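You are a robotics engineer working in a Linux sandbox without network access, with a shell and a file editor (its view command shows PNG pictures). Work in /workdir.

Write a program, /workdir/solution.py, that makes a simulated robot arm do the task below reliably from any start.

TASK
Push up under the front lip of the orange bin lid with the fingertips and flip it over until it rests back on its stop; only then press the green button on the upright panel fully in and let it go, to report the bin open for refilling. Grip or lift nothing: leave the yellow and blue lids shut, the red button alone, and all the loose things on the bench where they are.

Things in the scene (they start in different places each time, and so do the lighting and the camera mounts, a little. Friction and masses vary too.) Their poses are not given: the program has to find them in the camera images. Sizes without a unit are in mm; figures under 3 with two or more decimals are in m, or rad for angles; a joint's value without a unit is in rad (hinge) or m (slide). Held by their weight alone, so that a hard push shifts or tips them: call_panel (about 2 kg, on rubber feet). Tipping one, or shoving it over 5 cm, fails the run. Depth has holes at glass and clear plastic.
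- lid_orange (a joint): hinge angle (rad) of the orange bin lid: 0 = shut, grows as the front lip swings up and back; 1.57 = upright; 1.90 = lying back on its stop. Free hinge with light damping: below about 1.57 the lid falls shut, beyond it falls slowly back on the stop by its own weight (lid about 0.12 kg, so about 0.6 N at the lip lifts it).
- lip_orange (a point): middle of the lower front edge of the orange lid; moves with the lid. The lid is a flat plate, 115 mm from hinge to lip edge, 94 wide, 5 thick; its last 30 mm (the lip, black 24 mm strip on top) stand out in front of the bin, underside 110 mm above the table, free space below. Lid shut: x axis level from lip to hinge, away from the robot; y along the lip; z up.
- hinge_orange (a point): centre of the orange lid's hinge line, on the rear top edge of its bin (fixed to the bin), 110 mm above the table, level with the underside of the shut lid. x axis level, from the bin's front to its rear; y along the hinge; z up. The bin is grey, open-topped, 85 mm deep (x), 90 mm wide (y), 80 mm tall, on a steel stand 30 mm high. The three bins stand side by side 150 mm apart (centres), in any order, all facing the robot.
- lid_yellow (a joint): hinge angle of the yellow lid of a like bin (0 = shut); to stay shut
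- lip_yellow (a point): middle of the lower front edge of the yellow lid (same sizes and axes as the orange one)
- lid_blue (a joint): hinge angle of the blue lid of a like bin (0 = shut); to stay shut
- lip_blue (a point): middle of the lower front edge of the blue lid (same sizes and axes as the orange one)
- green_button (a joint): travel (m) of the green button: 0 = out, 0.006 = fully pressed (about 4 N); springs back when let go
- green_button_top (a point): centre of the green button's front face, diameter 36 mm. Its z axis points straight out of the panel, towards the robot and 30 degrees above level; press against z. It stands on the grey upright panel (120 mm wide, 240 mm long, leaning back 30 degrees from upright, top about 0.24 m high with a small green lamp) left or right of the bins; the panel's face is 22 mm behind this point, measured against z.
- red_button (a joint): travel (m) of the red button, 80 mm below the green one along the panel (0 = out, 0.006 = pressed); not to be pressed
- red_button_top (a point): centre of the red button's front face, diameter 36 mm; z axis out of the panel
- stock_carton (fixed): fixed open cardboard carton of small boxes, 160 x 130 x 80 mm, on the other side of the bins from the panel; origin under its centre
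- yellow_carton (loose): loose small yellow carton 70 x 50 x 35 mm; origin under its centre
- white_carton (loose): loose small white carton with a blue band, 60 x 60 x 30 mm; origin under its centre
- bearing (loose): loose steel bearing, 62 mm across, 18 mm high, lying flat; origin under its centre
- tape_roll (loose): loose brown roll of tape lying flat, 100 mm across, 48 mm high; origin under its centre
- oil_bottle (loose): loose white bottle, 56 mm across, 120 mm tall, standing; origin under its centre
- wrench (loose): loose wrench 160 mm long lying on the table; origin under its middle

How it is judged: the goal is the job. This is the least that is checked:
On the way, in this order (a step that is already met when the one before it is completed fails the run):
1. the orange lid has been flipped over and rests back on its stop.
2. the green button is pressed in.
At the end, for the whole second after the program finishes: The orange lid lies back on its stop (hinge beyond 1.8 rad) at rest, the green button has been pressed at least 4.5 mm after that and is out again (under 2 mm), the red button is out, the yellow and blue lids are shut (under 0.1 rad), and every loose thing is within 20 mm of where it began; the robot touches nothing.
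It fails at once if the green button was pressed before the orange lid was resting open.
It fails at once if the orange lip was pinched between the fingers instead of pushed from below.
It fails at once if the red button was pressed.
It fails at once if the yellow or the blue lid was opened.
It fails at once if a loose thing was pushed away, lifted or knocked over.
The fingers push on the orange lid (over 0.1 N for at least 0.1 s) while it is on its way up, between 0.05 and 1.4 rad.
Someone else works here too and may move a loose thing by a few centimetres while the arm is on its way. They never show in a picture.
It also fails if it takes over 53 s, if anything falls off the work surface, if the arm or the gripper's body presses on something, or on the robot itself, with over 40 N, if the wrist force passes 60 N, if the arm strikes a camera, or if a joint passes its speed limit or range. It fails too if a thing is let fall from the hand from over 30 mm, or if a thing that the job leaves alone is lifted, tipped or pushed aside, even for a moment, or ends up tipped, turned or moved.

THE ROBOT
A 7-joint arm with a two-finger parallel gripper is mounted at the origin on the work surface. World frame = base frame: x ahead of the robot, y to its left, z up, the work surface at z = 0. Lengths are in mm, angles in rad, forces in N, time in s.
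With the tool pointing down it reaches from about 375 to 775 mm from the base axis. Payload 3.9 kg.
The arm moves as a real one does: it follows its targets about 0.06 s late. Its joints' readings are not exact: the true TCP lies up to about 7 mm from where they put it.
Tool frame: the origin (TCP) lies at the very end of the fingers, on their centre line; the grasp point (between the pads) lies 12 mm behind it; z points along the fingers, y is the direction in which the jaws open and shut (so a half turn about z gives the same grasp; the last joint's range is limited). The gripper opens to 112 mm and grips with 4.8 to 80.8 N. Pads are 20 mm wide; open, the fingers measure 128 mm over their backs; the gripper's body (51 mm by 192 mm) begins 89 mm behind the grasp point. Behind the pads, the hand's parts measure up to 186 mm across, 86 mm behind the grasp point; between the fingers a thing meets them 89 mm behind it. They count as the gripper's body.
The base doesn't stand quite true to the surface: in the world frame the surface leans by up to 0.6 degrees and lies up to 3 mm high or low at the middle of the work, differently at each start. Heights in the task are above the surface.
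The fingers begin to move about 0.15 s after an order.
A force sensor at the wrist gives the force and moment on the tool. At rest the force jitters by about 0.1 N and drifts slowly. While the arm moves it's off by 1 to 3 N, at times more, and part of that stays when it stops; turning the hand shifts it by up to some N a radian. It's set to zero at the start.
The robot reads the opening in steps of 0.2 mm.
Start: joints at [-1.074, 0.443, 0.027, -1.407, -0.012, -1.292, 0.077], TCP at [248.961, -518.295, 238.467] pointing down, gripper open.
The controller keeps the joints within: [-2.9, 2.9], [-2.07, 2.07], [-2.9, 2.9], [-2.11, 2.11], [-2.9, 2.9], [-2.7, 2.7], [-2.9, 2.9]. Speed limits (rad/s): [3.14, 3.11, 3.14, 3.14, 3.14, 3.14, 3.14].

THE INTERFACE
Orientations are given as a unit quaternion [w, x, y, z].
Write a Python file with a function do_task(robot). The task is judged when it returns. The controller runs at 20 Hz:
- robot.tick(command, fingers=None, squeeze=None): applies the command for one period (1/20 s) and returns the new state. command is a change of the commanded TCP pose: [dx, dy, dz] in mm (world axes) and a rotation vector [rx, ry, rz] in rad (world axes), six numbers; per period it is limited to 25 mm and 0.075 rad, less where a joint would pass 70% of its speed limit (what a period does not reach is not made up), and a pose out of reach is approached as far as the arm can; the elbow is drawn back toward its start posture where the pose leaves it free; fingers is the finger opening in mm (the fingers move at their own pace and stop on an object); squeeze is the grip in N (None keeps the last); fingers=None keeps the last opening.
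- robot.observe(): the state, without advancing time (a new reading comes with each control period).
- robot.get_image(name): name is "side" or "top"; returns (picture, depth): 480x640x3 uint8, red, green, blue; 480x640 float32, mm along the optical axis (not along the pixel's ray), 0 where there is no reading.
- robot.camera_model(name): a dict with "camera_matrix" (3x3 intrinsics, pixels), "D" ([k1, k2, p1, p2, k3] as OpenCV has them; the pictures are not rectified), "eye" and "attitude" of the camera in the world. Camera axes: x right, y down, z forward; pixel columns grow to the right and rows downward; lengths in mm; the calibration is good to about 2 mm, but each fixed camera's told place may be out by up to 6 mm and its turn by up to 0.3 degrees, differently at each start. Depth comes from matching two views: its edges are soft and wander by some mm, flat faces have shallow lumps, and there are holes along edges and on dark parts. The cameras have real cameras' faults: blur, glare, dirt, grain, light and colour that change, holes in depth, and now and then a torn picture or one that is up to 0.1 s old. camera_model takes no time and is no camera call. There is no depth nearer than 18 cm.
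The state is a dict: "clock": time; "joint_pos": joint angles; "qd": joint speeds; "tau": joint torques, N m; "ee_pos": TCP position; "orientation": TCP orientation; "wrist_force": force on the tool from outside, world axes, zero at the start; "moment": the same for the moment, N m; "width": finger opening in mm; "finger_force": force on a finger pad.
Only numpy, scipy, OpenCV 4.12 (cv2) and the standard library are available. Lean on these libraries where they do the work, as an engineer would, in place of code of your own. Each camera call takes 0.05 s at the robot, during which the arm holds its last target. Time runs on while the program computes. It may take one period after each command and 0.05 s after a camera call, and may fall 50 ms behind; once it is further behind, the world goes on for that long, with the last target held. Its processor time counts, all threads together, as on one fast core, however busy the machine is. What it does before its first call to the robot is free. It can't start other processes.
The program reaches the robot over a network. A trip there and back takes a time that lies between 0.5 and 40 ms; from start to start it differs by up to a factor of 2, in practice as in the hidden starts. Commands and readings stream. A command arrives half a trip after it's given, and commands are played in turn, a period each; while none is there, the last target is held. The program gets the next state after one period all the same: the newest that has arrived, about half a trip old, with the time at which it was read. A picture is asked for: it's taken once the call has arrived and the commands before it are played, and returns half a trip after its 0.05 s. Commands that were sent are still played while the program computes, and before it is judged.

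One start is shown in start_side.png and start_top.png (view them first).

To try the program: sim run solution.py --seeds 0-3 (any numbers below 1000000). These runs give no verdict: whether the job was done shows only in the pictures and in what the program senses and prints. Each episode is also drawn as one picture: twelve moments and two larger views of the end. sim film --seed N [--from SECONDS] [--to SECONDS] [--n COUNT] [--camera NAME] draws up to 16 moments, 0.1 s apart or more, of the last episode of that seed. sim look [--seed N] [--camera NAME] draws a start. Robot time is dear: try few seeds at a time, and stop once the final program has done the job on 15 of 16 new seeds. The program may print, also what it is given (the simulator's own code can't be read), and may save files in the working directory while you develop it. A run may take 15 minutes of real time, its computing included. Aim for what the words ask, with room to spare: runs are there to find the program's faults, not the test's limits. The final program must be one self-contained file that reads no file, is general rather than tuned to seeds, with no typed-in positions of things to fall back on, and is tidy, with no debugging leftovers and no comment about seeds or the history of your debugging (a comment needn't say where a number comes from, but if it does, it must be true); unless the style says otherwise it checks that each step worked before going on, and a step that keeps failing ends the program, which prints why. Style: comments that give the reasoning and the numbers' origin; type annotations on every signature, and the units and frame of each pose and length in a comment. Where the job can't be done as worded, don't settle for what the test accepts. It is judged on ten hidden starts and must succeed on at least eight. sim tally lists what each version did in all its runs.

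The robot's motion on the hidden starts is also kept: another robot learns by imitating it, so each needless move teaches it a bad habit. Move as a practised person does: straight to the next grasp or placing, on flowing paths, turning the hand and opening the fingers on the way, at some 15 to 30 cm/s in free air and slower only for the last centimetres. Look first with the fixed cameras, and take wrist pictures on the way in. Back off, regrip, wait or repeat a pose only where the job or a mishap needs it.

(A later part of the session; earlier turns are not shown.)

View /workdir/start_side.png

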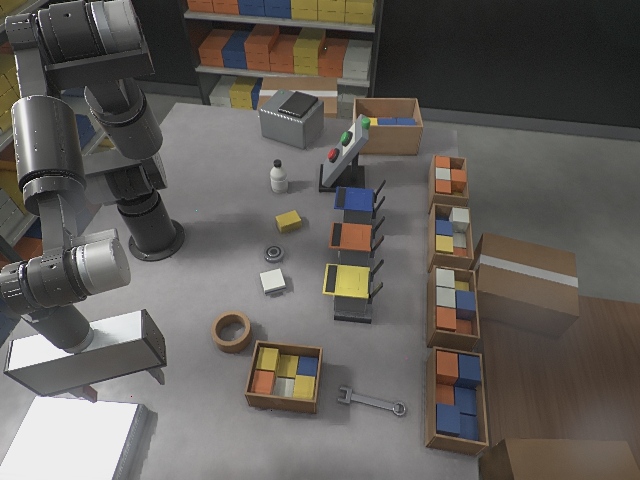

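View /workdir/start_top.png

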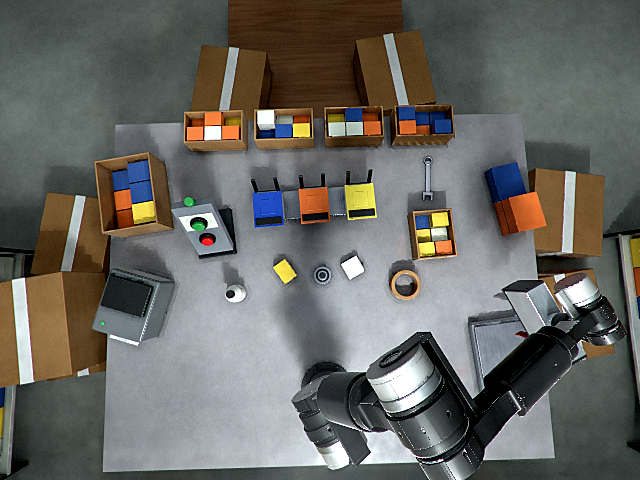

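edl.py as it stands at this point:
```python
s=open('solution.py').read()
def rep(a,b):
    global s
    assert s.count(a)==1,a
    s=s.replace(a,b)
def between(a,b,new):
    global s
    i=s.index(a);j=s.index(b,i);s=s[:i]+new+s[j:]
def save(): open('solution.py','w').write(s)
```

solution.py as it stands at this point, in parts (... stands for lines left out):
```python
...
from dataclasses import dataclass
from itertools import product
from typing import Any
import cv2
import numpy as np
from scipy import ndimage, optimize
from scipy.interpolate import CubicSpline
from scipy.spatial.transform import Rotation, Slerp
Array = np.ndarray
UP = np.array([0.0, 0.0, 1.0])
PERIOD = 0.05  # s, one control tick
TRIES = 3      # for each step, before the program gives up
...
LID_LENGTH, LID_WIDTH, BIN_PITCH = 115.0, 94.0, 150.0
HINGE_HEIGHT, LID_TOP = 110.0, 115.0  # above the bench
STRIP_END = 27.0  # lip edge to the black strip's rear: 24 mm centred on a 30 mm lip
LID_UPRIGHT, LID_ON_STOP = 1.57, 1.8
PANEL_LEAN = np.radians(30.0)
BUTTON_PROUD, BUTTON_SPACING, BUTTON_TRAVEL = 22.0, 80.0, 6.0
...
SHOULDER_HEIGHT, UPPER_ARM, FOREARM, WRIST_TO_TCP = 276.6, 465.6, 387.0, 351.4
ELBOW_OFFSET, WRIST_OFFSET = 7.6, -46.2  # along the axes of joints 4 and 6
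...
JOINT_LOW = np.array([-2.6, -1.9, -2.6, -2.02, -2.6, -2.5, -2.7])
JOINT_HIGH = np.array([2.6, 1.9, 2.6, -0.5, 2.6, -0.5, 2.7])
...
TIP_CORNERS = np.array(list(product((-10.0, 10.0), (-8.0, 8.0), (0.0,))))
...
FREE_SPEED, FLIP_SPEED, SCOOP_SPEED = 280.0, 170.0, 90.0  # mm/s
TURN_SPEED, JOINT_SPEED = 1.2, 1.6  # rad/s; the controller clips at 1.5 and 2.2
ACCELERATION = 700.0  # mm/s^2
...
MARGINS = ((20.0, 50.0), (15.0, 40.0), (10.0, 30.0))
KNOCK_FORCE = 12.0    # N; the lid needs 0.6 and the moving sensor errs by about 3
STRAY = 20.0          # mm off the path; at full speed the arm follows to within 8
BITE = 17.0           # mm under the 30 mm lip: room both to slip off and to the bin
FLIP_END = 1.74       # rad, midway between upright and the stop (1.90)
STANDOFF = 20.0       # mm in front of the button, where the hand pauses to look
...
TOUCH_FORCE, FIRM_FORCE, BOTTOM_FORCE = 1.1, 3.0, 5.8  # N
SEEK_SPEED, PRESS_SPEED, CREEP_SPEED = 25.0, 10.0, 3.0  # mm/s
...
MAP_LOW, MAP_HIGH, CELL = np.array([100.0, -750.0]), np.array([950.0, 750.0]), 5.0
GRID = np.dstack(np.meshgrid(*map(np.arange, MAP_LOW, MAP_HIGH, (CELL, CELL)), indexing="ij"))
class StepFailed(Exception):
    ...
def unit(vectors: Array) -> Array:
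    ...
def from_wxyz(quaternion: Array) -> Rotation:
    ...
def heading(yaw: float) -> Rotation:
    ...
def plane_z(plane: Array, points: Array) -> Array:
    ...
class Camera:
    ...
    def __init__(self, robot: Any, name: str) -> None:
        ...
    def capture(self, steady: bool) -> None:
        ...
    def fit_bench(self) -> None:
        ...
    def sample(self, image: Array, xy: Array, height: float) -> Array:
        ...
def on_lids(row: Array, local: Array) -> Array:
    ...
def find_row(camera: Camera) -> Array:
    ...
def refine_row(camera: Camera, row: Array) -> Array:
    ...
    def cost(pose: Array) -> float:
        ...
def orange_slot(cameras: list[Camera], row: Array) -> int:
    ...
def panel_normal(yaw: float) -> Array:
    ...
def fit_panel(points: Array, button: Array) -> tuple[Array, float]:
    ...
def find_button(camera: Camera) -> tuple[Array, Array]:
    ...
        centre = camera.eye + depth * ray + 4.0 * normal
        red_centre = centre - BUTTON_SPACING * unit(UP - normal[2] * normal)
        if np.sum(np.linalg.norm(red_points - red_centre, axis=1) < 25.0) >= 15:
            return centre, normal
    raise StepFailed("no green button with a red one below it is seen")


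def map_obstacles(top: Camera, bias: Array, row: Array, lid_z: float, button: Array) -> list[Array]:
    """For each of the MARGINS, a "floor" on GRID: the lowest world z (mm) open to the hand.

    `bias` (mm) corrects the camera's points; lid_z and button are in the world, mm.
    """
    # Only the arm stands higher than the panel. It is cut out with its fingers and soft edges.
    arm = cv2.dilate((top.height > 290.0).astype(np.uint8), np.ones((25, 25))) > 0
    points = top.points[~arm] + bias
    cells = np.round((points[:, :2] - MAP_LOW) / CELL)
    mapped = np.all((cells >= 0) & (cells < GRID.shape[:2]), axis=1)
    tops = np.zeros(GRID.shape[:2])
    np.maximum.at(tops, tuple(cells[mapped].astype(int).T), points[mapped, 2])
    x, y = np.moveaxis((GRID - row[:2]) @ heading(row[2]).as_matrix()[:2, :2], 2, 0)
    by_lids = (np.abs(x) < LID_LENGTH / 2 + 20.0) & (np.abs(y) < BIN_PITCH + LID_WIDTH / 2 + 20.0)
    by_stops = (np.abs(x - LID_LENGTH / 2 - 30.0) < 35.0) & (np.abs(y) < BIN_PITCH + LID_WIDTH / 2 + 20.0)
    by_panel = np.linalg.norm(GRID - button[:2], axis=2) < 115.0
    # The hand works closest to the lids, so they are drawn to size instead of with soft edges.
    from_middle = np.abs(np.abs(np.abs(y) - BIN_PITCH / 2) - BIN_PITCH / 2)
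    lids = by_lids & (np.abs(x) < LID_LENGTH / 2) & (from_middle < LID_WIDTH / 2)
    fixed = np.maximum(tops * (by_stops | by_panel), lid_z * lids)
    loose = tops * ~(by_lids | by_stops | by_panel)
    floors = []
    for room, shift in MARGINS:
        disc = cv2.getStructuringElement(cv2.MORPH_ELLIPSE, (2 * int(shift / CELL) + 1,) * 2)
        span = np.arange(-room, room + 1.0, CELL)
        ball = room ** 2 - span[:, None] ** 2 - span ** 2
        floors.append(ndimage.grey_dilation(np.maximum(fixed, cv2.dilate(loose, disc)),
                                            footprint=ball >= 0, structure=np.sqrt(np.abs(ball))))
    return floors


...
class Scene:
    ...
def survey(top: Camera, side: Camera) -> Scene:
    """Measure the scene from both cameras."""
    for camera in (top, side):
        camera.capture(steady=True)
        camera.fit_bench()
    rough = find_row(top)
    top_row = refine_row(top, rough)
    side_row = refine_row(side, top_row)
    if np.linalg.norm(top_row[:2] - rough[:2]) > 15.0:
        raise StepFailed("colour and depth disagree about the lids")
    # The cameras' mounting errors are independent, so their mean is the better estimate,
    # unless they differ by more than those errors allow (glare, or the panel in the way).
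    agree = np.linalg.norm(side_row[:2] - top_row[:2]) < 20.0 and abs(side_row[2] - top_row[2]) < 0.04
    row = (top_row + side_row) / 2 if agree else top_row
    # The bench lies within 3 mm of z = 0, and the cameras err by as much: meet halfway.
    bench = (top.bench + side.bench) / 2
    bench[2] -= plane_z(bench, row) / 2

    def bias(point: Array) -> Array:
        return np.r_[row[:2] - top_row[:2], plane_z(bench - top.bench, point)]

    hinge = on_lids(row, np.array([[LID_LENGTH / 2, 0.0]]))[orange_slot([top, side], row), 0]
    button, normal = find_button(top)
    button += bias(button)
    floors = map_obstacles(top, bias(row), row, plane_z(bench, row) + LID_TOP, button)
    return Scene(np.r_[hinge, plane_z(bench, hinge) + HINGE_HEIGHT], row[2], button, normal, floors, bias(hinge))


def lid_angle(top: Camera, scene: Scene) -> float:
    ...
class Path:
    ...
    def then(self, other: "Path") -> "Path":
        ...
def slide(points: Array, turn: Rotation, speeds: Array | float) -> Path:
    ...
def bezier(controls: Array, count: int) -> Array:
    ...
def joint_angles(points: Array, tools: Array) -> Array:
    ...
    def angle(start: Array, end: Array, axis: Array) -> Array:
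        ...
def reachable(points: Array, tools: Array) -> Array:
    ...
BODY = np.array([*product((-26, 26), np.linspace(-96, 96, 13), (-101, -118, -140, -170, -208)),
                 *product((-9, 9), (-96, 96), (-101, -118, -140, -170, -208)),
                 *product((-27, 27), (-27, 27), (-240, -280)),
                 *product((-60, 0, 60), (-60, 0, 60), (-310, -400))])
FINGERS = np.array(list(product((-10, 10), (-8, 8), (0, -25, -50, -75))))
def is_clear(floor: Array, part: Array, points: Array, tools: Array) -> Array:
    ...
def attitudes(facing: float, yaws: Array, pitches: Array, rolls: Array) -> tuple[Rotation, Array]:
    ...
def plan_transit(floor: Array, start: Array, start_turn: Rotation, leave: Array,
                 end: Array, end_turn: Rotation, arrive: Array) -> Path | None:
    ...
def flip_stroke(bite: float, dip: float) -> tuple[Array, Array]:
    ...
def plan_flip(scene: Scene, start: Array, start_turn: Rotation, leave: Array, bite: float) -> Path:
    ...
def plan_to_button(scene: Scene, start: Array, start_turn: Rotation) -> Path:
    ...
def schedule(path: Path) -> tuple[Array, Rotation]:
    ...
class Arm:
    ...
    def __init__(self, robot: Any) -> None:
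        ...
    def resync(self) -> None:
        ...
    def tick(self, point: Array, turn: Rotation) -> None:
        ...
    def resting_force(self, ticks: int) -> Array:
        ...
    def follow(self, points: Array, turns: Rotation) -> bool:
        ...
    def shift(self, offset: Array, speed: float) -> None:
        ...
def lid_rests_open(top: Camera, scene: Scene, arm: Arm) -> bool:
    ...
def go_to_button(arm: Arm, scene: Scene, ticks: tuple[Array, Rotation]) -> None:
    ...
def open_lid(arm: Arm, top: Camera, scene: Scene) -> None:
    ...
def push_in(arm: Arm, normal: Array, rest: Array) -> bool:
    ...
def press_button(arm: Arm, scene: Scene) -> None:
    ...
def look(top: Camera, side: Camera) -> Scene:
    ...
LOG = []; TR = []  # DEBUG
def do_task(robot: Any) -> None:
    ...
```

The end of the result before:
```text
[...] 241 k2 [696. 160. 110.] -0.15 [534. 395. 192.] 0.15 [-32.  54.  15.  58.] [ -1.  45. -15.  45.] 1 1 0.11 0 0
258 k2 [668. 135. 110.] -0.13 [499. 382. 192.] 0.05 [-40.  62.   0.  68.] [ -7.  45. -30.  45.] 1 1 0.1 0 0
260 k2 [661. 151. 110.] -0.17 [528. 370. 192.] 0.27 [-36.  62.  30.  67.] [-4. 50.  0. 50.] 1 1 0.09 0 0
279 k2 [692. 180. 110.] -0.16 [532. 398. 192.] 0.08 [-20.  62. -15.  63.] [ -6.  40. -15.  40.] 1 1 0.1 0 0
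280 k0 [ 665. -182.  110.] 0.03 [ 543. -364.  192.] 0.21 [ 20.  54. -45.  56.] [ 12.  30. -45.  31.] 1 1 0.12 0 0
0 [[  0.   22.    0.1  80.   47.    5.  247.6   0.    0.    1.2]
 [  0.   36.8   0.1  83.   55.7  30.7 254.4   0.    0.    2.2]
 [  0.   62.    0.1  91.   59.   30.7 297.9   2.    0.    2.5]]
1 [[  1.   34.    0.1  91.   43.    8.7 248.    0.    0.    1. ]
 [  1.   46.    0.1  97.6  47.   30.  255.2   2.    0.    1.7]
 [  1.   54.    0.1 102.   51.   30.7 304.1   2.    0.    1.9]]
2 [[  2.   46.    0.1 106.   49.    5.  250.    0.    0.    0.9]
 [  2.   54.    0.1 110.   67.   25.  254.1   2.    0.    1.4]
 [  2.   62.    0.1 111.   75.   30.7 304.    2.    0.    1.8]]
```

```bash
cd /workdir; cat > ed.py <<'E'
from edl import *
rep("row: Array, lid_z: float, button","row: Array, hinge: Array, button")
rep("lid_z and button are in the world, mm.","the orange hinge and the button are world, mm.")
rep("    fixed = np.maximum(tops * (by_stops | by_panel), lid_z * lids)\n",'''    # Once it is past upright, the orange lid stands over the strip just behind its hinge.
    behind, aside = np.moveaxis((GRID - hinge[:2]) @ axes, 2, 0)
    opened = (np.abs(behind - 20.0) < 20.0) & (np.abs(aside) < LID_WIDTH / 2)
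    fixed = np.max([tops * (by_stops | by_panel), lids * (hinge[2] + LID_TOP - HINGE_HEIGHT),
                    opened * (hinge[2] + LID_LENGTH)], axis=0)
''')
rep("    x, y = np.moveaxis((GRID - row[:2]) @ heading(row[2]).as_matrix()[:2, :2], 2, 0)\n","    axes = heading(row[2]).as_matrix()[:2, :2]\n    x, y = np.moveaxis((GRID - row[:2]) @ axes, 2, 0)\n")
rep("    button, normal = find_button(top)\n","    hinge = np.r_[hinge, plane_z(bench, hinge) + HINGE_HEIGHT]\n    button, normal = find_button(top)\n")
rep("row, plane_z(bench, row) + LID_TOP, button)","row, hinge, button)")
rep("Scene(np.r_[hinge, plane_z(bench, hinge) + HINGE_HEIGHT], row","Scene(hinge, row")
save()
E
python3 ed.py; sed -i 's/row,115,b)/row,np.r_[S.on_lids(row,np.array([[57.5,0]]))[k,0],110],b)/; s/d\[1\]>52/l1>1/' st.py
export OMP_NUM_THREADS=1 OPENBLAS_NUM_THREADS=1; python3 st.py 1 200 && rm data/r*; sim run solution.py --seeds 2-7
```

```text
0 k2 [679. 190. 110.] -0.14 [500. 383. 192.] 0.18 [ 76.  50. -15.  79.] [  1.  55. -60.  55.] 1 1 0.11 2 0
8 k2 [642. 205. 110.] 0.05 [514. 377. 192.] -0.06 [ 76.  50. -15.  79.] [ -3.  50. -45.  50.] 1 1 0.09 2 0
11 k1 [633.  42. 110.] -0.14 [489. 399. 192.] -0.13 [ 76.  50. -15.  79.] [ -7.  45. -30.  45.] 1 1 0.08 2 0
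12 k1 [630. -21. 110.] -0.16 [497. 375. 192.] -0.12 [ 76.  50. -15.  79.] [-17.  35. -15.  36.] 1 1 0.08 2 0
19 k2 [628. 205. 110.] 0.12 [ 493. -386.  192.] -0.06 [-72.  46.  15.  73.] [ -4.  30. -30.  30.] 1 1 0.09 2 0
26 k1 [655.  33. 110.] -0.14 [ 515. -384.  192.] 0.05 [ 76.  50. -15.  79.] [  3.  30. -60.  30.] 1 1 0.11 2 0
40 k2 [618. 152. 110.] 0.04 [ 513. -364.  192.] 0.24 [ 76.  50. -15.  79.] [ 14.  30. -60.  31.] 1 1 0.09 2 0
45 k2 [639. 160. 110.] -0.11 [493. 377. 192.] 0.27 [ 76.  50. -15.  79.] [  6.  60. -75.  60.] 1 1 0.08 2 0
62 k2 [659. 190. 110.] 0.06 [ 536. -364.  192.] 0.01 [-72.  38.  15.  68.] [  1.  30. -30.  30.] 1 1 0.11 2 0
72 k1 [632.  28. 110.] -0.11 [496. 402. 192.] -0.14 [ 76.  50. -15.  79.] [ -8.  45. -30.  45.] 1 1 0.08 2 0
74 k1 [630.  50. 110.] -0.04 [ 531. -413.  192.] -0.14 [ 68.  34. -45.  61.] [ -8.  30. -90.  30.] 1 1 0.09 2 0
76 k1 [627.   9. 110.] -0.18 [521. 392. 192.] 0.27 [ 76.  50. -15.  79.] [16. 60. nan 61.] 1 1 0.08 2 0
80 k2 [629. 142. 110.] -0.02 [ 488. -408.  192.] -0.05 [-72.  42.  15.  71.] [ -3.  30. -30.  30.] 1 1 0.1 2 0
81 k1 [625. -39. 110.] -0.17 [541. 368. 192.] 0.22 [ 76.  50. -15.  79.] [ 12.  60. -90.  61.] 1 1 0.08 2 0
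102 k2 [698. 188. 110.] -0.14 [491. 392. 192.] -0.28 [ 64.  46. -30.  67.] [-16.  35. -15.  36.] 1 1 0.1 2 0
108 k1 [631. -44. 110.] -0.16 [484. 404. 192.] -0.05 [ 64.  46. -30.  67.] [17. 60. nan 61.] 2 1 0.09 2 0
124 k2 [646. 116. 110.] 0.01 [521. 361. 192.] -0.07 [ 64.  46. -30.  67.] [ -4.  50. -45.  50.] 1 1 0.09 2 0
128 k1 [628. -24. 110.] -0.15 [ 530. -369.  192.] -0.24 [ 76.  50. -15.  79.] [ -4.  35. -60.  35.] 1 1 0.08 2 0
135 k2 [619. 152. 110.] 0.06 [523. 403. 192.] -0.22 [ 76.  50. -15.  79.] [-12.  35. -15.  36.] 1 1 0.08 2 0
137 k1 [645.  -5. 110.] -0.13 [ 512. -377.  192.] 0.17 [ 64.  46. -15.  67.] [ 10.  30. -45.  30.] 1 1 0.09 2 0
143 k2 [649. 186. 110.] -0.12 [490. 382. 192.] 0.13 [ 76.  50. -15.  79.] [  8.  60. -75.  60.] 1 1 0.08 2 0
150 k2 [642. 187. 110.] -0.08 [ 541. -380.  192.] 0.24 [-72.  42.  15.  71.] [ 14.  30. -45.  31.] 1 1 0.11 2 0
151 k2 [611. 206. 110.] 0.13 [ 496. -405.  192.] -0.17 [ 76.  50. -15.  79.] [-10.  35.  nan  35.] 1 1 0.08 2 0
163 k2 [607. 203. 110.] 0.20 [ 492. -393.  192.] 0.21 [ 76.  50. -15.  79.] [ 12.  30. -75.  31.] 1 1 0.09 2 0
164 k2 [678. 190. 110.] -0.09 [542. 380. 192.] 0.15 [ 76.  50. -15.  79.] [ -1.  60. -75.  60.] 1 1 0.1 2 0
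174 k2 [605. 169. 110.] 0.16 [505. 405. 192.] 0.19 [ 76.  50. -15.  79.] [  1.  55. -60.  55.] 1 1 0.08 2 0
176 k2 [636. 186. 110.] 0.09 [ 498. -415.  192.] 0.02 [-72.  42.  15.  71.] [  1.  30. -30.  30.] 1 1 0.09 2 0
181 k2 [655. 143. 110.] 0.01 [ 514. -405.  192.] 0.13 [-72.  38.  15.  68.] [  7.  30. -30.  30.] 1 1 0.1 2 0
185 k2 [638. 122. 110.] -0.10 [ 521. -397.  192.] -0.12 [-72.  42.  15.  71.] [ -7.  30. -30.  30.] 3 1 0.12 2 0
192 k2 [644. 184. 110.] -0.08 [ 488. -386.  192.] 0.08 [-72.  42.  15.  71.] [  5.  30. -45.  30.] 1 1 0.1 2 0
0 [[  0.   22.    0.1  81.   49.    5.  246.9   0.    0.    1.2]
 [  0.   34.    0.1  83.   54.   30.  258.8   0.    0.    2.2]
 [  0.   58.    0.1  87.   61.   30.7 368.6   1.    1.    2.5]]
1 [[  1.   34.    0.1  92.   44.   12.4 226.2   0.    0.    0.9]
 [  1.   50.    0.1  97.7  47.7  30.  260.1   2.    0.    1.6]
 [  1.   50.    0.1 105.   52.   32.9 309.6   2.    0.    1.8]]
2 [[  2.   46.    0.1 106.   48.    5.  248.2   0.    0.    0.9]
 [  2.   50.    0.1 109.   67.   25.  264.    2.    0.    1.3]
 [  2.   62.    0.1 111.   72.   30.7 362.5   2.    0.    1.7]]
seed 2: ran (10.62 s, 0.27 s of it while the program computed)
  peaks (forces smoothed over 0.04 s; joint_speed as a share of its limit): {'wrist_N': 7.64, 'joint_speed': 0.46}
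  printed:
    scene 0.6333 [652.1 -24.1 110.3] -0.124 [ 524.4 -364.6  189.8] [-0.86  0.08  0.5 ] [ 0.2  1.2 -3.4]
    go 0.725 93 37 [ 0.38  0.58 -0.72] [ 0.82 -0.08 -0.57]
    lid 7.22 1.9145572665938024
    14.1:1.3 15.3:1.8 16.3:2 17:2.5 17.6:2.9 18.1:3.1 18.7:3.2 19.1:3 19.3:3.1 19.4:3.1 19.5:3.3 19.6:3.3 19.7:3.4 19.8:4 19.9:5.5 19.9:6.1
    The orange lid lies on its stop, and the green button was pressed and let go.
seed 3: ran (11.66 s, 0.29 s of it while the program computed)
  peaks (forces smoothed over 0.04 s; joint_speed as a share of its limit): {'wrist_N': 7.06, 'joint_speed': 0.41}
  printed:
    scene 0.6917 [634.5 122.9 108.8] 0.021 [529.3 393.9 190.7] [-0.84  0.2   0.5 ] [ 0.9  1.8 -2.4]
    go 0.7917 110 31 [ 0.27 -0.52 -0.81] [ 0.84 -0.2  -0.5 ]
    lid 7.84 1.8923986010255516
    16.5:0.3 17.7:0.4 18.8:1.6 20:1.7 21.1:1.6 21.9:2.1 22.3:2.7 22.7:2.9 23.1:3.3 23.3:3.3 23.5:3.6 23.6:3.8 23.7:3.9 23.8:4 23.9:3.9 24:3.9 24.2:4 24.3:4 24.5:3.9 24.6:4.6 24.7:6.5
    The orange lid lies on its stop, and the green button was pressed and let go.
seed 4: ran (11.25 s, 0.28 s of it while the program computed)
  peaks (forces smoothed over 0.04 s; joint_speed as a share of its limit): {'wrist_N': 6.98, 'joint_speed': 0.45}
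  printed:
    scene 0.6833 [ 657.7 -155.1  110.4] -0.127 [550.9 368.7 193.4] [-0.86 -0.1   0.5 ] [ 0.  -1.5  1.7]
    go 0.7833 81 49 [ 0.72  0.62 -0.31] [ 0.57 -0.03 -0.82]
    lid 7.28 1.8899095191404376
    16.4:0.1 17.7:0.2 18.9:-0.1 20.2:0.3 21.4:0.6 22.7:1 23.9:2.3 25.1:2.3 26.1:2.3 26.8:2.7 27.2:3.2 27.6:3.2 27.9:3.4 28.1:3.5 28.3:3.6 28.4:3.5 28.5:3.8 28.7:3.9 28.8:4.1 29:4.3 29.2:4.1 29.3:5.2 29.4:6.5
    The orange lid lies on its stop, and the green button was pressed and let go.
seed 5: ran (11.62 s, 0.29 s of it while the program computed)
  peaks (forces smoothed over 0.04 s; joint_speed as a share of its limit): {'wrist_N': 7.94, 'joint_speed': 0.37}
  printed:
    scene 0.6917 [671.3  23.6 110.9] -0.067 [ 496.3 -367.3  189.2] [-0.87 -0.02  0.5 ] [-0.7 -2.5  1.3]
    go 0.7917 97 45 [ 0.41  0.62 -0.67] [ 0.87  0.02 -0.5 ]
    lid 7.89 1.9024387774650493
    16.4:0.2 17.7:0.4 18.9:0.3 20.2:0.4 21.4:0.7 22.6:2.3 23.8:2.5 24.8:2.7 25.5:3.2 25.9:3.4 26.3:3.5 26.7:3.8 26.9:3.8 27:4.1 27.1:4.1 27.3:4.3 27.5:4.1 27.6:6.2
    The orange lid lies on its stop, and the green button was pressed and let go.
seed 6: ran (11.09 s, 0.28 s of it while the program computed)
  peaks (forces smoothed over 0.04 s; joint_speed as a share of its limit): {'wrist_N': 9.66, 'joint_speed': 0.24}
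  printed:
    scene 0.7083 [661.4 -17.2 110.8] -0.038 [ 490.5 -404.6  197.3] [-0.87 -0.04  0.5 ] [ 2.3  2.  -0.7]
    go 0.8 92 43 [ 0.46  0.73 -0.5 ] [ 0.87  0.04 -0.5 ]
    lid 7.55 1.9381608877681267
    17:0.2 18.4:1.8 19.6:2 20.7:2.4 21.4:2.9 21.9:2.9 22.3:3.4 22.6:3.4 22.8:3.6 23:3.4 23.3:3.5 23.5:3.5 23.8:3.9 24:6.6
    The orange lid lies on its stop, and the green button was pressed and let go.
seed 7: ran (11.6 s, 0.31 s of it while the program computed)
  peaks (forces smoothed over 0.04 s; joint_speed as a share of its limit): {'wrist_N': 7.98, 'joint_speed': 0.48}
  printed:
    scene 0.625 [672.8 185.6 112.5] -0.08 [521.7 412.7 196.4] [-0.86  0.1   0.5 ] [-1.2  2.3 -3.3]
    go 0.75 108 33 [ 0.4  -0.34 -0.85] [ 0.86 -0.1  -0.5 ]
    lid 7.8 1.877909352944784
    16.7:-0.5 18:0 19.2:-0.5 20.4:-0.5 21.7:-0.1 22.9:-0.4 24.2:-0.2 25.4:1.5 26.6:1.6 27.6:2 28.2:2.6 28.6:2.9 29:3.1 29.5:3.8 29.9:3.6 30:3.9 30.2:4.2 30.3:4 30.5:4.4 30.6:6.5
    The orange lid lies on its stop, and the green button was pressed and let go.
seed 2 drawn, picture: /workdir/pics/film_13_2.png
seed 3 drawn, picture: /workdir/pics/film_13_3.png
seed 4 drawn, picture: /workdir/pics/film_13_4.png
seed 5 drawn, picture: /workdir/pics/film_13_5.png
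seed 6 drawn, picture: /workdir/pics/film_13_6.png
seed 7 drawn, picture: /workdir/pics/film_13_7.png
6 run
/workdir/off.py:15: RuntimeWarning: invalid value encountered in arcsin
  return np.degrees([a,p,np.arcsin(M[2,1]/np.cos(p)),np.arctan2(np.tan(p),np.cos(a))]).round()
```

```bash
cd /workdir; cat > lg2.py <<'E'
import pickle,glob,numpy as np,sys,os,solution as S
np.set_printoptions(linewidth=200,suppress=True)
for f in sorted(glob.glob('data/r*.pkl'),key=os.path.getmtime)[-int(sys.argv[1]):]:
    _,L,sc,*_=pickle.load(open(f,'rb'))
    C=np.array([l[0] for l in L]);P=np.array([s['ee_pos'] for _,s in L]);Q=np.array([s['joint_pos'] for _,s in L]);F=np.linalg.norm([s['wrist_force'] for _,s in L],axis=1)
    off=np.array([np.linalg.norm(C[max(i-8,0):i+1]-P[i],axis=1).min() for i in range(len(P))])
    n=np.argmax(np.linalg.norm(P-sc['button'],axis=1)<30);v=np.linalg.norm(np.diff(P,axis=0),axis=1)*20
    lp=S.heading(-sc['yaw']).apply(P-sc['hinge']);j=np.argmax(F[:n])
    print(f[5:],'q4 %.2f q6 %.2f q7 %.2f q3 %.2f off %.1f vmax %.0f Fmax %.1f'%(Q[:,3].min(),Q[:,5].max(),abs(Q[:,6]).max(),abs(Q[:,2]).max(),off.max(),v.max(),F[j]),'at',lp[j].round(),'zmin',P[:,2].min().round())
E
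python3 lg2.py 6; sim film --seed 3 --from 4.3 --to 7.3 --n 16 --camera side; sim tally
```

View /workdir/pics/film_13_7.png

View /workdir/pics/film_13_2.png

```text
r357789.pkl q4 -2.02 q6 -0.58 q7 2.69 q3 0.36 off 8.2 vmax 309 Fmax 4.1 at [-308. -312.  111.] zmin 79.0
r359356.pkl q4 -2.07 q6 -0.72 q7 0.84 q3 0.30 off 8.5 vmax 300 Fmax 4.0 at [-85.   6.  48.] zmin 59.0
r360861.pkl q4 -2.09 q6 -0.90 q7 2.78 q3 0.39 off 9.7 vmax 301 Fmax 6.3 at [-110.   29.  -54.] zmin 55.0
r358333.pkl q4 -2.05 q6 -0.67 q7 0.61 q3 0.26 off 8.9 vmax 285 Fmax 11.8 at [-110.  -15.  -43.] zmin 65.0
r395389.pkl q4 -2.06 q6 -0.91 q7 0.40 q3 0.31 off 7.1 vmax 286 Fmax 3.6 at [ 4. 19. 93.] zmin 81.0
r340032.pkl q4 -2.06 q6 -0.71 q7 2.46 q3 0.31 off 10.4 vmax 297 Fmax 4.2 at [-90. -13.  56.] zmin 63.0
picture: /workdir/pics/part_1_3.png
version 1, cap.py: 4 runs, on seeds 0-3; peak wrist force 0 N, highest fall 0 mm, largest shift of a thing to be left alone 0 mm
version 2, kin.py: 1 runs, on seeds 0; peak wrist force 3 N, highest fall 0 mm, largest shift of a thing to be left alone 0 mm
version 3, solution.py: 2 runs, on seeds 0-1; peak wrist force 10 N, highest fall 0 mm, largest shift of a thing to be left alone 0 mm
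version 4, solution.py as it stands: 6 runs, on seeds 2-7; peak wrist force 10 N, highest fall 0 mm, largest shift of a thing to be left alone 0 mm
```

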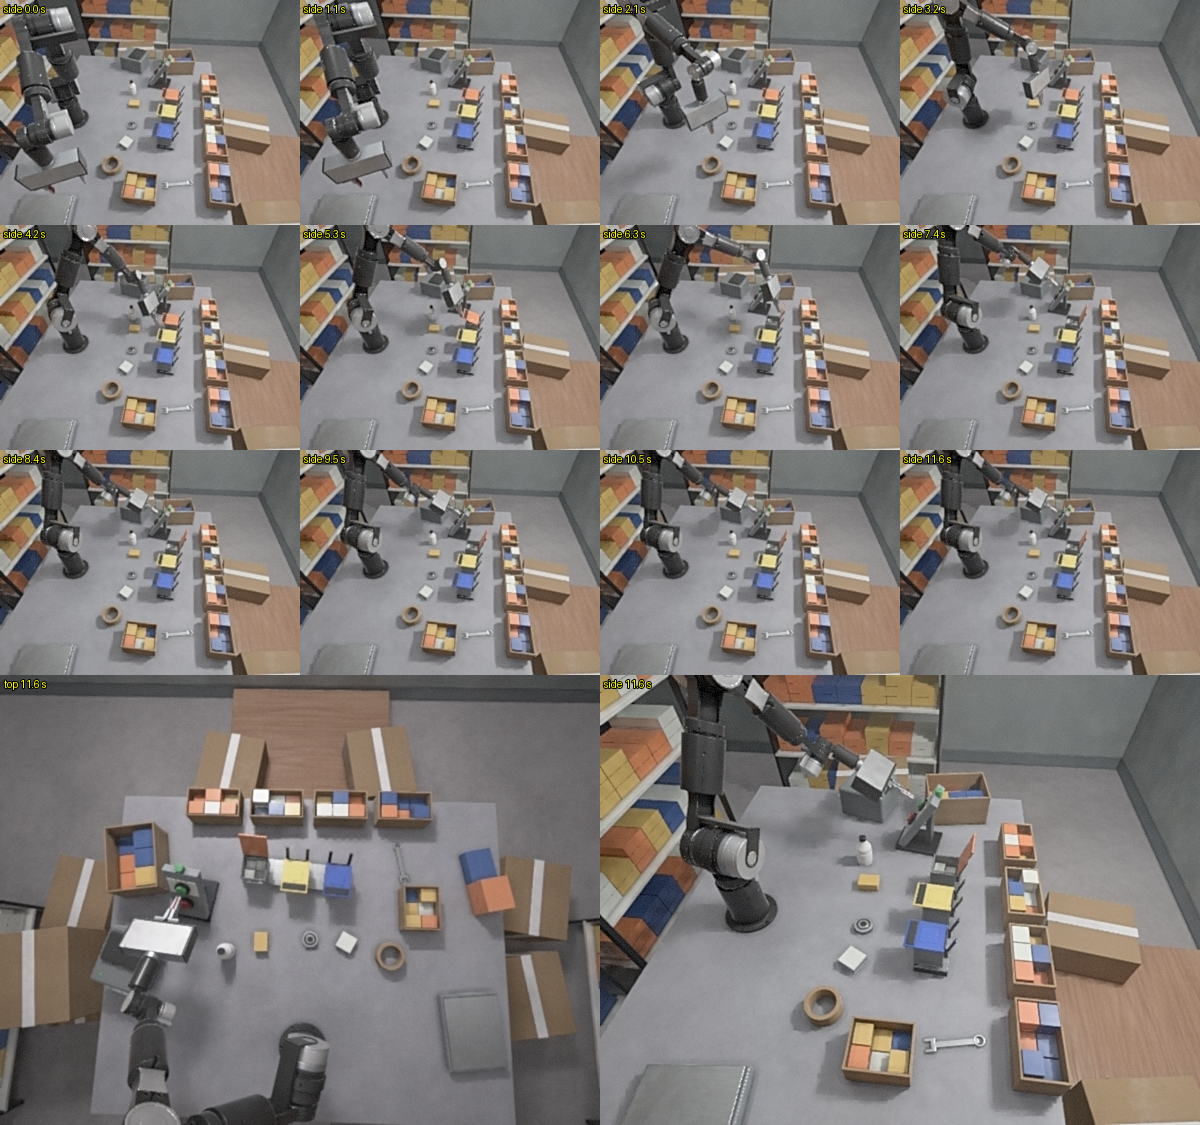

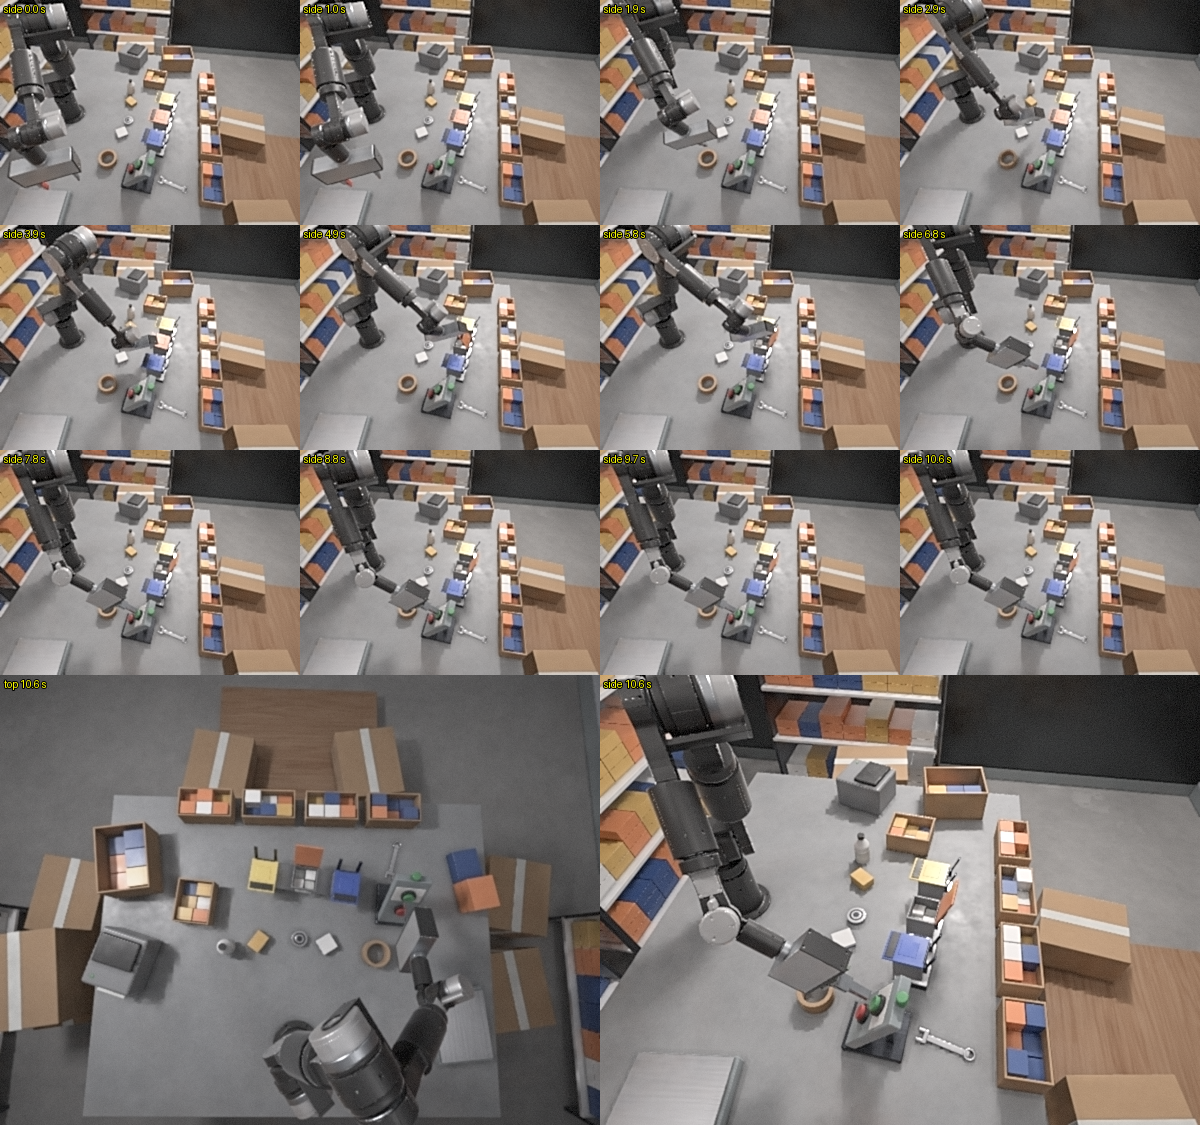

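```bash
cd /workdir; cat > lg3.py <<'E'
import pickle,numpy as np,sys,solution as S
np.set_printoptions(linewidth=200,suppress=True)
for f in sys.argv[1:]:
    _,L,sc,*_=pickle.load(open('data/'+f,'rb'));H=S.heading(-sc['yaw']);print(f)
    lp=H.apply(np.array([s['ee_pos'] for _,s in L])-sc['hinge']);j=np.argmin(lp[:,2]);T=(H*S.from_wxyz(L[j][1]['orientation']))
    print(T.apply(S.TIP_CORNERS).round(1),T.as_matrix().round(2))
    for i in range(j-8,j+22):
        p,s=L[i];print(i,H.apply(p-sc['hinge']).round(1),lp[i].round(1),H.apply(s['wrist_force']).round(1),H.apply(s['moment']).round(2),s['finger_force'])
E
python3 lg3.py r358333.pkl r360861.pkl
```

View /workdir/pics/part_1_3.png

```text
r358333.pkl
[[  2.7   8.8   8.9]
 [-11.    6.5   1. ]
 [ 11.   -6.5  -1. ]
 [ -2.7  -8.8  -8.9]] [[ 0.41 -0.86  0.31]
 [-0.77 -0.15  0.62]
 [-0.49 -0.49 -0.72]]
49 [-144.7  -16.5  -38.3] [-153.3  -15.9  -31. ] [-0.5 -0.3 -0.4] [-0.63  0.39  0.07] 0.0
50 [-140.9  -16.5  -40.6] [-149.1  -16.1  -34.4] [-0.2 -0.4 -1.2] [-0.7   0.34  0.02] 0.0
51 [-136.9  -16.5  -42.6] [-144.5  -16.5  -37.3] [ 0.4 -1.1 -0.1] [-0.69  0.33 -0.  ] 0.0
52 [-132.7  -16.5  -44.2] [-139.9  -16.5  -39.8] [-0.4 -0.8  0.6] [-0.7   0.33  0.02] 0.0
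53 [-128.4  -16.5  -45.5] [-135.3  -16.2  -41.7] [-0.4 -0.8 -0.1] [-0.69  0.34  0.01] 0.0
54 [-124.   -16.5  -46.2] [-130.5  -15.8  -43.1] [-0.9 -0.5 -0.4] [-0.7   0.34  0.01] 0.0
55 [-119.5  -16.5  -46.3] [-125.5  -15.2  -44. ] [ 0.7 -0.   0.3] [-0.68  0.32  0.  ] 0.0
56 [-115.1  -16.5  -45.5] [-120.9  -15.   -44.7] [0.4 0.1 0.2] [-0.69  0.34  0.01] 0.0
57 [-111.5  -16.5  -43.5] [-116.3  -15.   -44.9] [-0.  -1.1 -0.5] [-0.68  0.32  0.01] 0.0
58 [-109.5  -16.5  -40.5] [-111.7  -15.7  -44.3] [ 0.3 -1.8 -0.4] [-0.73  0.29 -0.04] 0.0
59 [-109.   -16.5  -36.5] [-110.4  -15.4  -42.9] [-11.   -4.1  -0.3] [-1.16  1.65  0.96] 4.891103869349536
60 [-109.   -16.5  -32. ] [-110.8  -15.5  -41.8] [-7.8 -2.1 -1.4] [-1.05  1.26  0.66] 3.4758198229246773
61 [-109.   -16.5  -27.6] [-110.9  -15.4  -39. ] [-5.8 -1.6 -1.1] [-0.96  1.06  0.51] 2.7063754242044524
62 [-109.   -16.5  -23.1] [-110.7  -15.5  -34.8] [-4.9 -1.1 -0.2] [-0.88  0.9   0.42] 2.159942348007462
63 [-109.   -16.5  -18.6] [-110.3  -15.5  -30. ] [-3.  -0.4 -0.2] [-0.84  0.73  0.28] 1.4898144715698436
64 [-109.   -16.5  -14.1] [-109.6  -15.6  -24.7] [-1.1  0.3 -1.1] [-0.77  0.49  0.12] 0.6443212064914405
65 [-109.   -16.5   -9.6] [-108.9  -15.8  -19.2] [ 0.5 -0.6 -1.7] [-0.76  0.39  0.04] 0.31384452333441004
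66 [-109.   -16.5   -5.2] [-108.6  -16.1  -13.8] [ 1.  -0.7 -1.4] [-0.77  0.41  0.03] 0.32520407737592905
67 [-109.   -16.5   -0.7] [-108.5  -16.3   -8.6] [-1.1 -1.  -0.5] [-0.77  0.41  0.03] 0.3063656890976796
68 [-108.9  -16.5    3.8] [-108.5  -16.5   -3.5] [-2.  -0.4 -0.6] [-0.76  0.41  0.03] 0.30037041535251774
69 [-108.7  -16.5    8.3] [-108.5  -16.6    1.4] [-0.4 -0.1 -0.8] [-0.77  0.42  0.03] 0.3150310785364496
70 [-108.3  -16.5   12.8] [-108.5  -16.7    6.1] [-0.  -0.1 -0.3] [-0.75  0.43  0.05] 0.2801341976010008
71 [-107.5  -16.5   17.8] [-108.3  -16.7   10.9] [ 0.3 -0.5 -1.1] [-0.75  0.42  0.06] 0.29148163863283116
72 [-106.4  -16.5   23.5] [-107.8  -16.7   15.7] [-1.4 -0.6 -0.9] [-0.76  0.44  0.06] 0.29441054168273695
73 [-104.6  -16.5   29.9] [-107.   -16.8   20.9] [-1.6 -0.5 -1.4] [-0.77  0.45  0.07] 0.3006954904412851
74 [-102.1  -16.5   37.1] [-105.7  -16.8   26.9] [-1.8  0.4 -0.4] [-0.78  0.45  0.08] 0.3073510612011887
75 [-99.  -16.5  44.2] [-103.7  -16.8   33.6] [-2.3 -0.3 -0.3] [-0.78  0.47  0.08] 0.3146593635028694
76 [-95.8 -16.5  49.6] [-100.9  -16.9   40.9] [-0.7  0.4 -0.6] [-0.75  0.46  0.07] 0.3138723992742598
77 [-91.2 -16.5  55.1] [-97.4 -16.9  47.7] [-0.8 -1.3  0.3] [-0.72  0.42  0.06] 0.2941560570616275
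78 [-85.3 -16.5  61.2] [-93.6 -16.9  53.6] [-1.  -0.4  0.3] [-0.74  0.46  0.09] 0.2999044769239845
r360861.pkl
[[  6.6  10.   -4.5]
 [ -8.8   6.3  -6.9]
 [  8.8  -6.3   6.9]
 [ -6.6 -10.    4.5]] [[ 0.11 -0.96  0.26]
 [-0.81 -0.24 -0.53]
 [ 0.57 -0.15 -0.81]]
65 [-144.1   29.3  -47.2] [-152.    31.2  -40.3] [-0.2  0.9 -0.7] [0.69 0.3  0.03] 0.0
66 [-140.3   29.3  -49.6] [-149.6   32.4  -44.1] [-0.2  1.3 -2.7] [0.79 0.37 0.02] 0.0
67 [-136.4   29.3  -51.8] [-146.2   31.3  -46.2] [-0.1  0.8 -1.7] [ 0.66  0.36 -0.01] 0.0
68 [-132.3   29.3  -53.6] [-141.6   29.4  -47.1] [ 0.6 -1.  -0.5] [ 0.53  0.3  -0.02] 0.0
69 [-128.1   29.3  -55. ] [-136.6   28.7  -48.5] [ 1.  -0.6  0.2] [ 0.58  0.28 -0.01] 0.0
70 [-123.7   29.3  -55.9] [-131.6   28.4  -50.2] [-0.2 -1.3 -0.9] [0.59 0.29 0.  ] 0.0
71 [-119.3   29.3  -56.3] [-126.9   28.2  -51.9] [-0.5 -0.6 -0.4] [ 0.6   0.31 -0.  ] 0.0
72 [-114.8   29.3  -56. ] [-122.    28.1  -53.2] [-0.6 -0.2 -0.2] [0.6 0.3 0. ] 0.0
73 [-110.7   29.3  -54.5] [-117.    28.1  -53.8] [-0.2  0.3 -0.5] [ 0.61  0.3  -0.  ] 0.0
74 [-108.    29.3  -51.9] [-112.2   28.3  -53.6] [-0.3  0.4 -0.8] [ 0.6  0.3 -0. ] 0.2138507940526324
75 [-106.9   29.3  -48.5] [-109.8   28.9  -53.6] [-3.7  4.9 -1.3] [ 1.32  0.9  -0.19] 2.4008354864417925
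76 [-106.8   29.3  -44. ] [-107.    29.8  -51.8] [-1.1  1.4 -0. ] [ 0.69  0.37 -0.03] 0.4213984101956214
77 [-106.8   29.3  -39.6] [-105.9   29.8  -50.1] [-1.2  2.3 -1.5] [ 1.01  0.56 -0.05] 1.3185421755770221
78 [-106.8   29.3  -35.1] [-106.3   29.6  -47.1] [ 1.7  2.8 -2.8] [1.09 0.14 0.33] 1.2292065846850164
79 [-106.8   29.3  -30.6] [-106.4   29.5  -42.3] [ 1.9  1.7 -2.2] [0.98 0.13 0.29] 1.052652128612408
80 [-106.8   29.3  -26.2] [-106.5   29.3  -36.9] [ 1.3  2.3 -2.9] [0.94 0.16 0.26] 0.942780146806399
81 [-106.8   29.3  -21.7] [-106.6   29.1  -31.3] [ 1.2  2.5 -1.8] [0.9  0.19 0.22] 0.818384836528594
82 [-106.8   29.3  -17.2] [-106.6   29.   -25.9] [-0.   1.1 -2. ] [0.85 0.22 0.17] 0.7206587567816314
83 [-106.8   29.3  -12.8] [-106.7   28.8  -20.8] [-0.   0.6 -1.8] [0.81 0.26 0.12] 0.5687666605808772
84 [-106.8   29.3   -8.3] [-106.9   28.5  -15.8] [ 0.1 -0.1 -1.4] [ 0.66  0.37 -0.03] 0.2661358457226015
85 [-106.7   29.3   -3.8] [-107.    28.3  -11. ] [-0.3 -0.9 -3. ] [0.95 0.47 0.01] 1.0856861663341988
86 [-106.5   29.3    0.6] [-106.7   28.6   -6.5] [ 0.5  0.3 -1.2] [0.76 0.29 0.07] 0.3895673667284427
87 [-106.    29.3    5.1] [-106.7   28.7   -1.9] [-0.4  0.  -0.4] [ 0.66  0.38 -0.03] 0.2549539391475264
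88 [-105.3   29.3   10.2] [-106.5   28.6    2.7] [-0.3 -1.2 -0.3] [ 0.65  0.39 -0.05] 0.277110479073599
89 [-104.1   29.3   15.9] [-106.1   28.6    7.4] [-0.1 -0.4 -1.9] [ 0.67  0.39 -0.05] 0.27885989293281455
90 [-102.3   29.3   22.4] [-105.2   28.6   12.5] [-0.9 -0.3 -1.2] [ 0.68  0.4  -0.05] 0.2839064720319584
91 [-99.7  29.3  29.6] [-103.9   28.7   18.3] [-0.6 -0.2 -0.8] [ 0.67  0.42 -0.06] 0.2900335386948427
92 [-96.6  29.3  36.6] [-101.9   28.7   25. ] [-0.6 -0.4 -0.5] [ 0.68  0.42 -0.07] 0.29438391778967343
93 [-93.5  29.3  41.9] [-99.3  28.9  32.3] [-0.2 -0.8 -1.7] [ 0.64  0.41 -0.07] 0.29091103162500076
94 [-88.7  29.3  47.5] [-96.   29.5  39.2] [ 0.4 -0.4 -1.8] [ 0.6   0.38 -0.06] 0.2830635830468964
```

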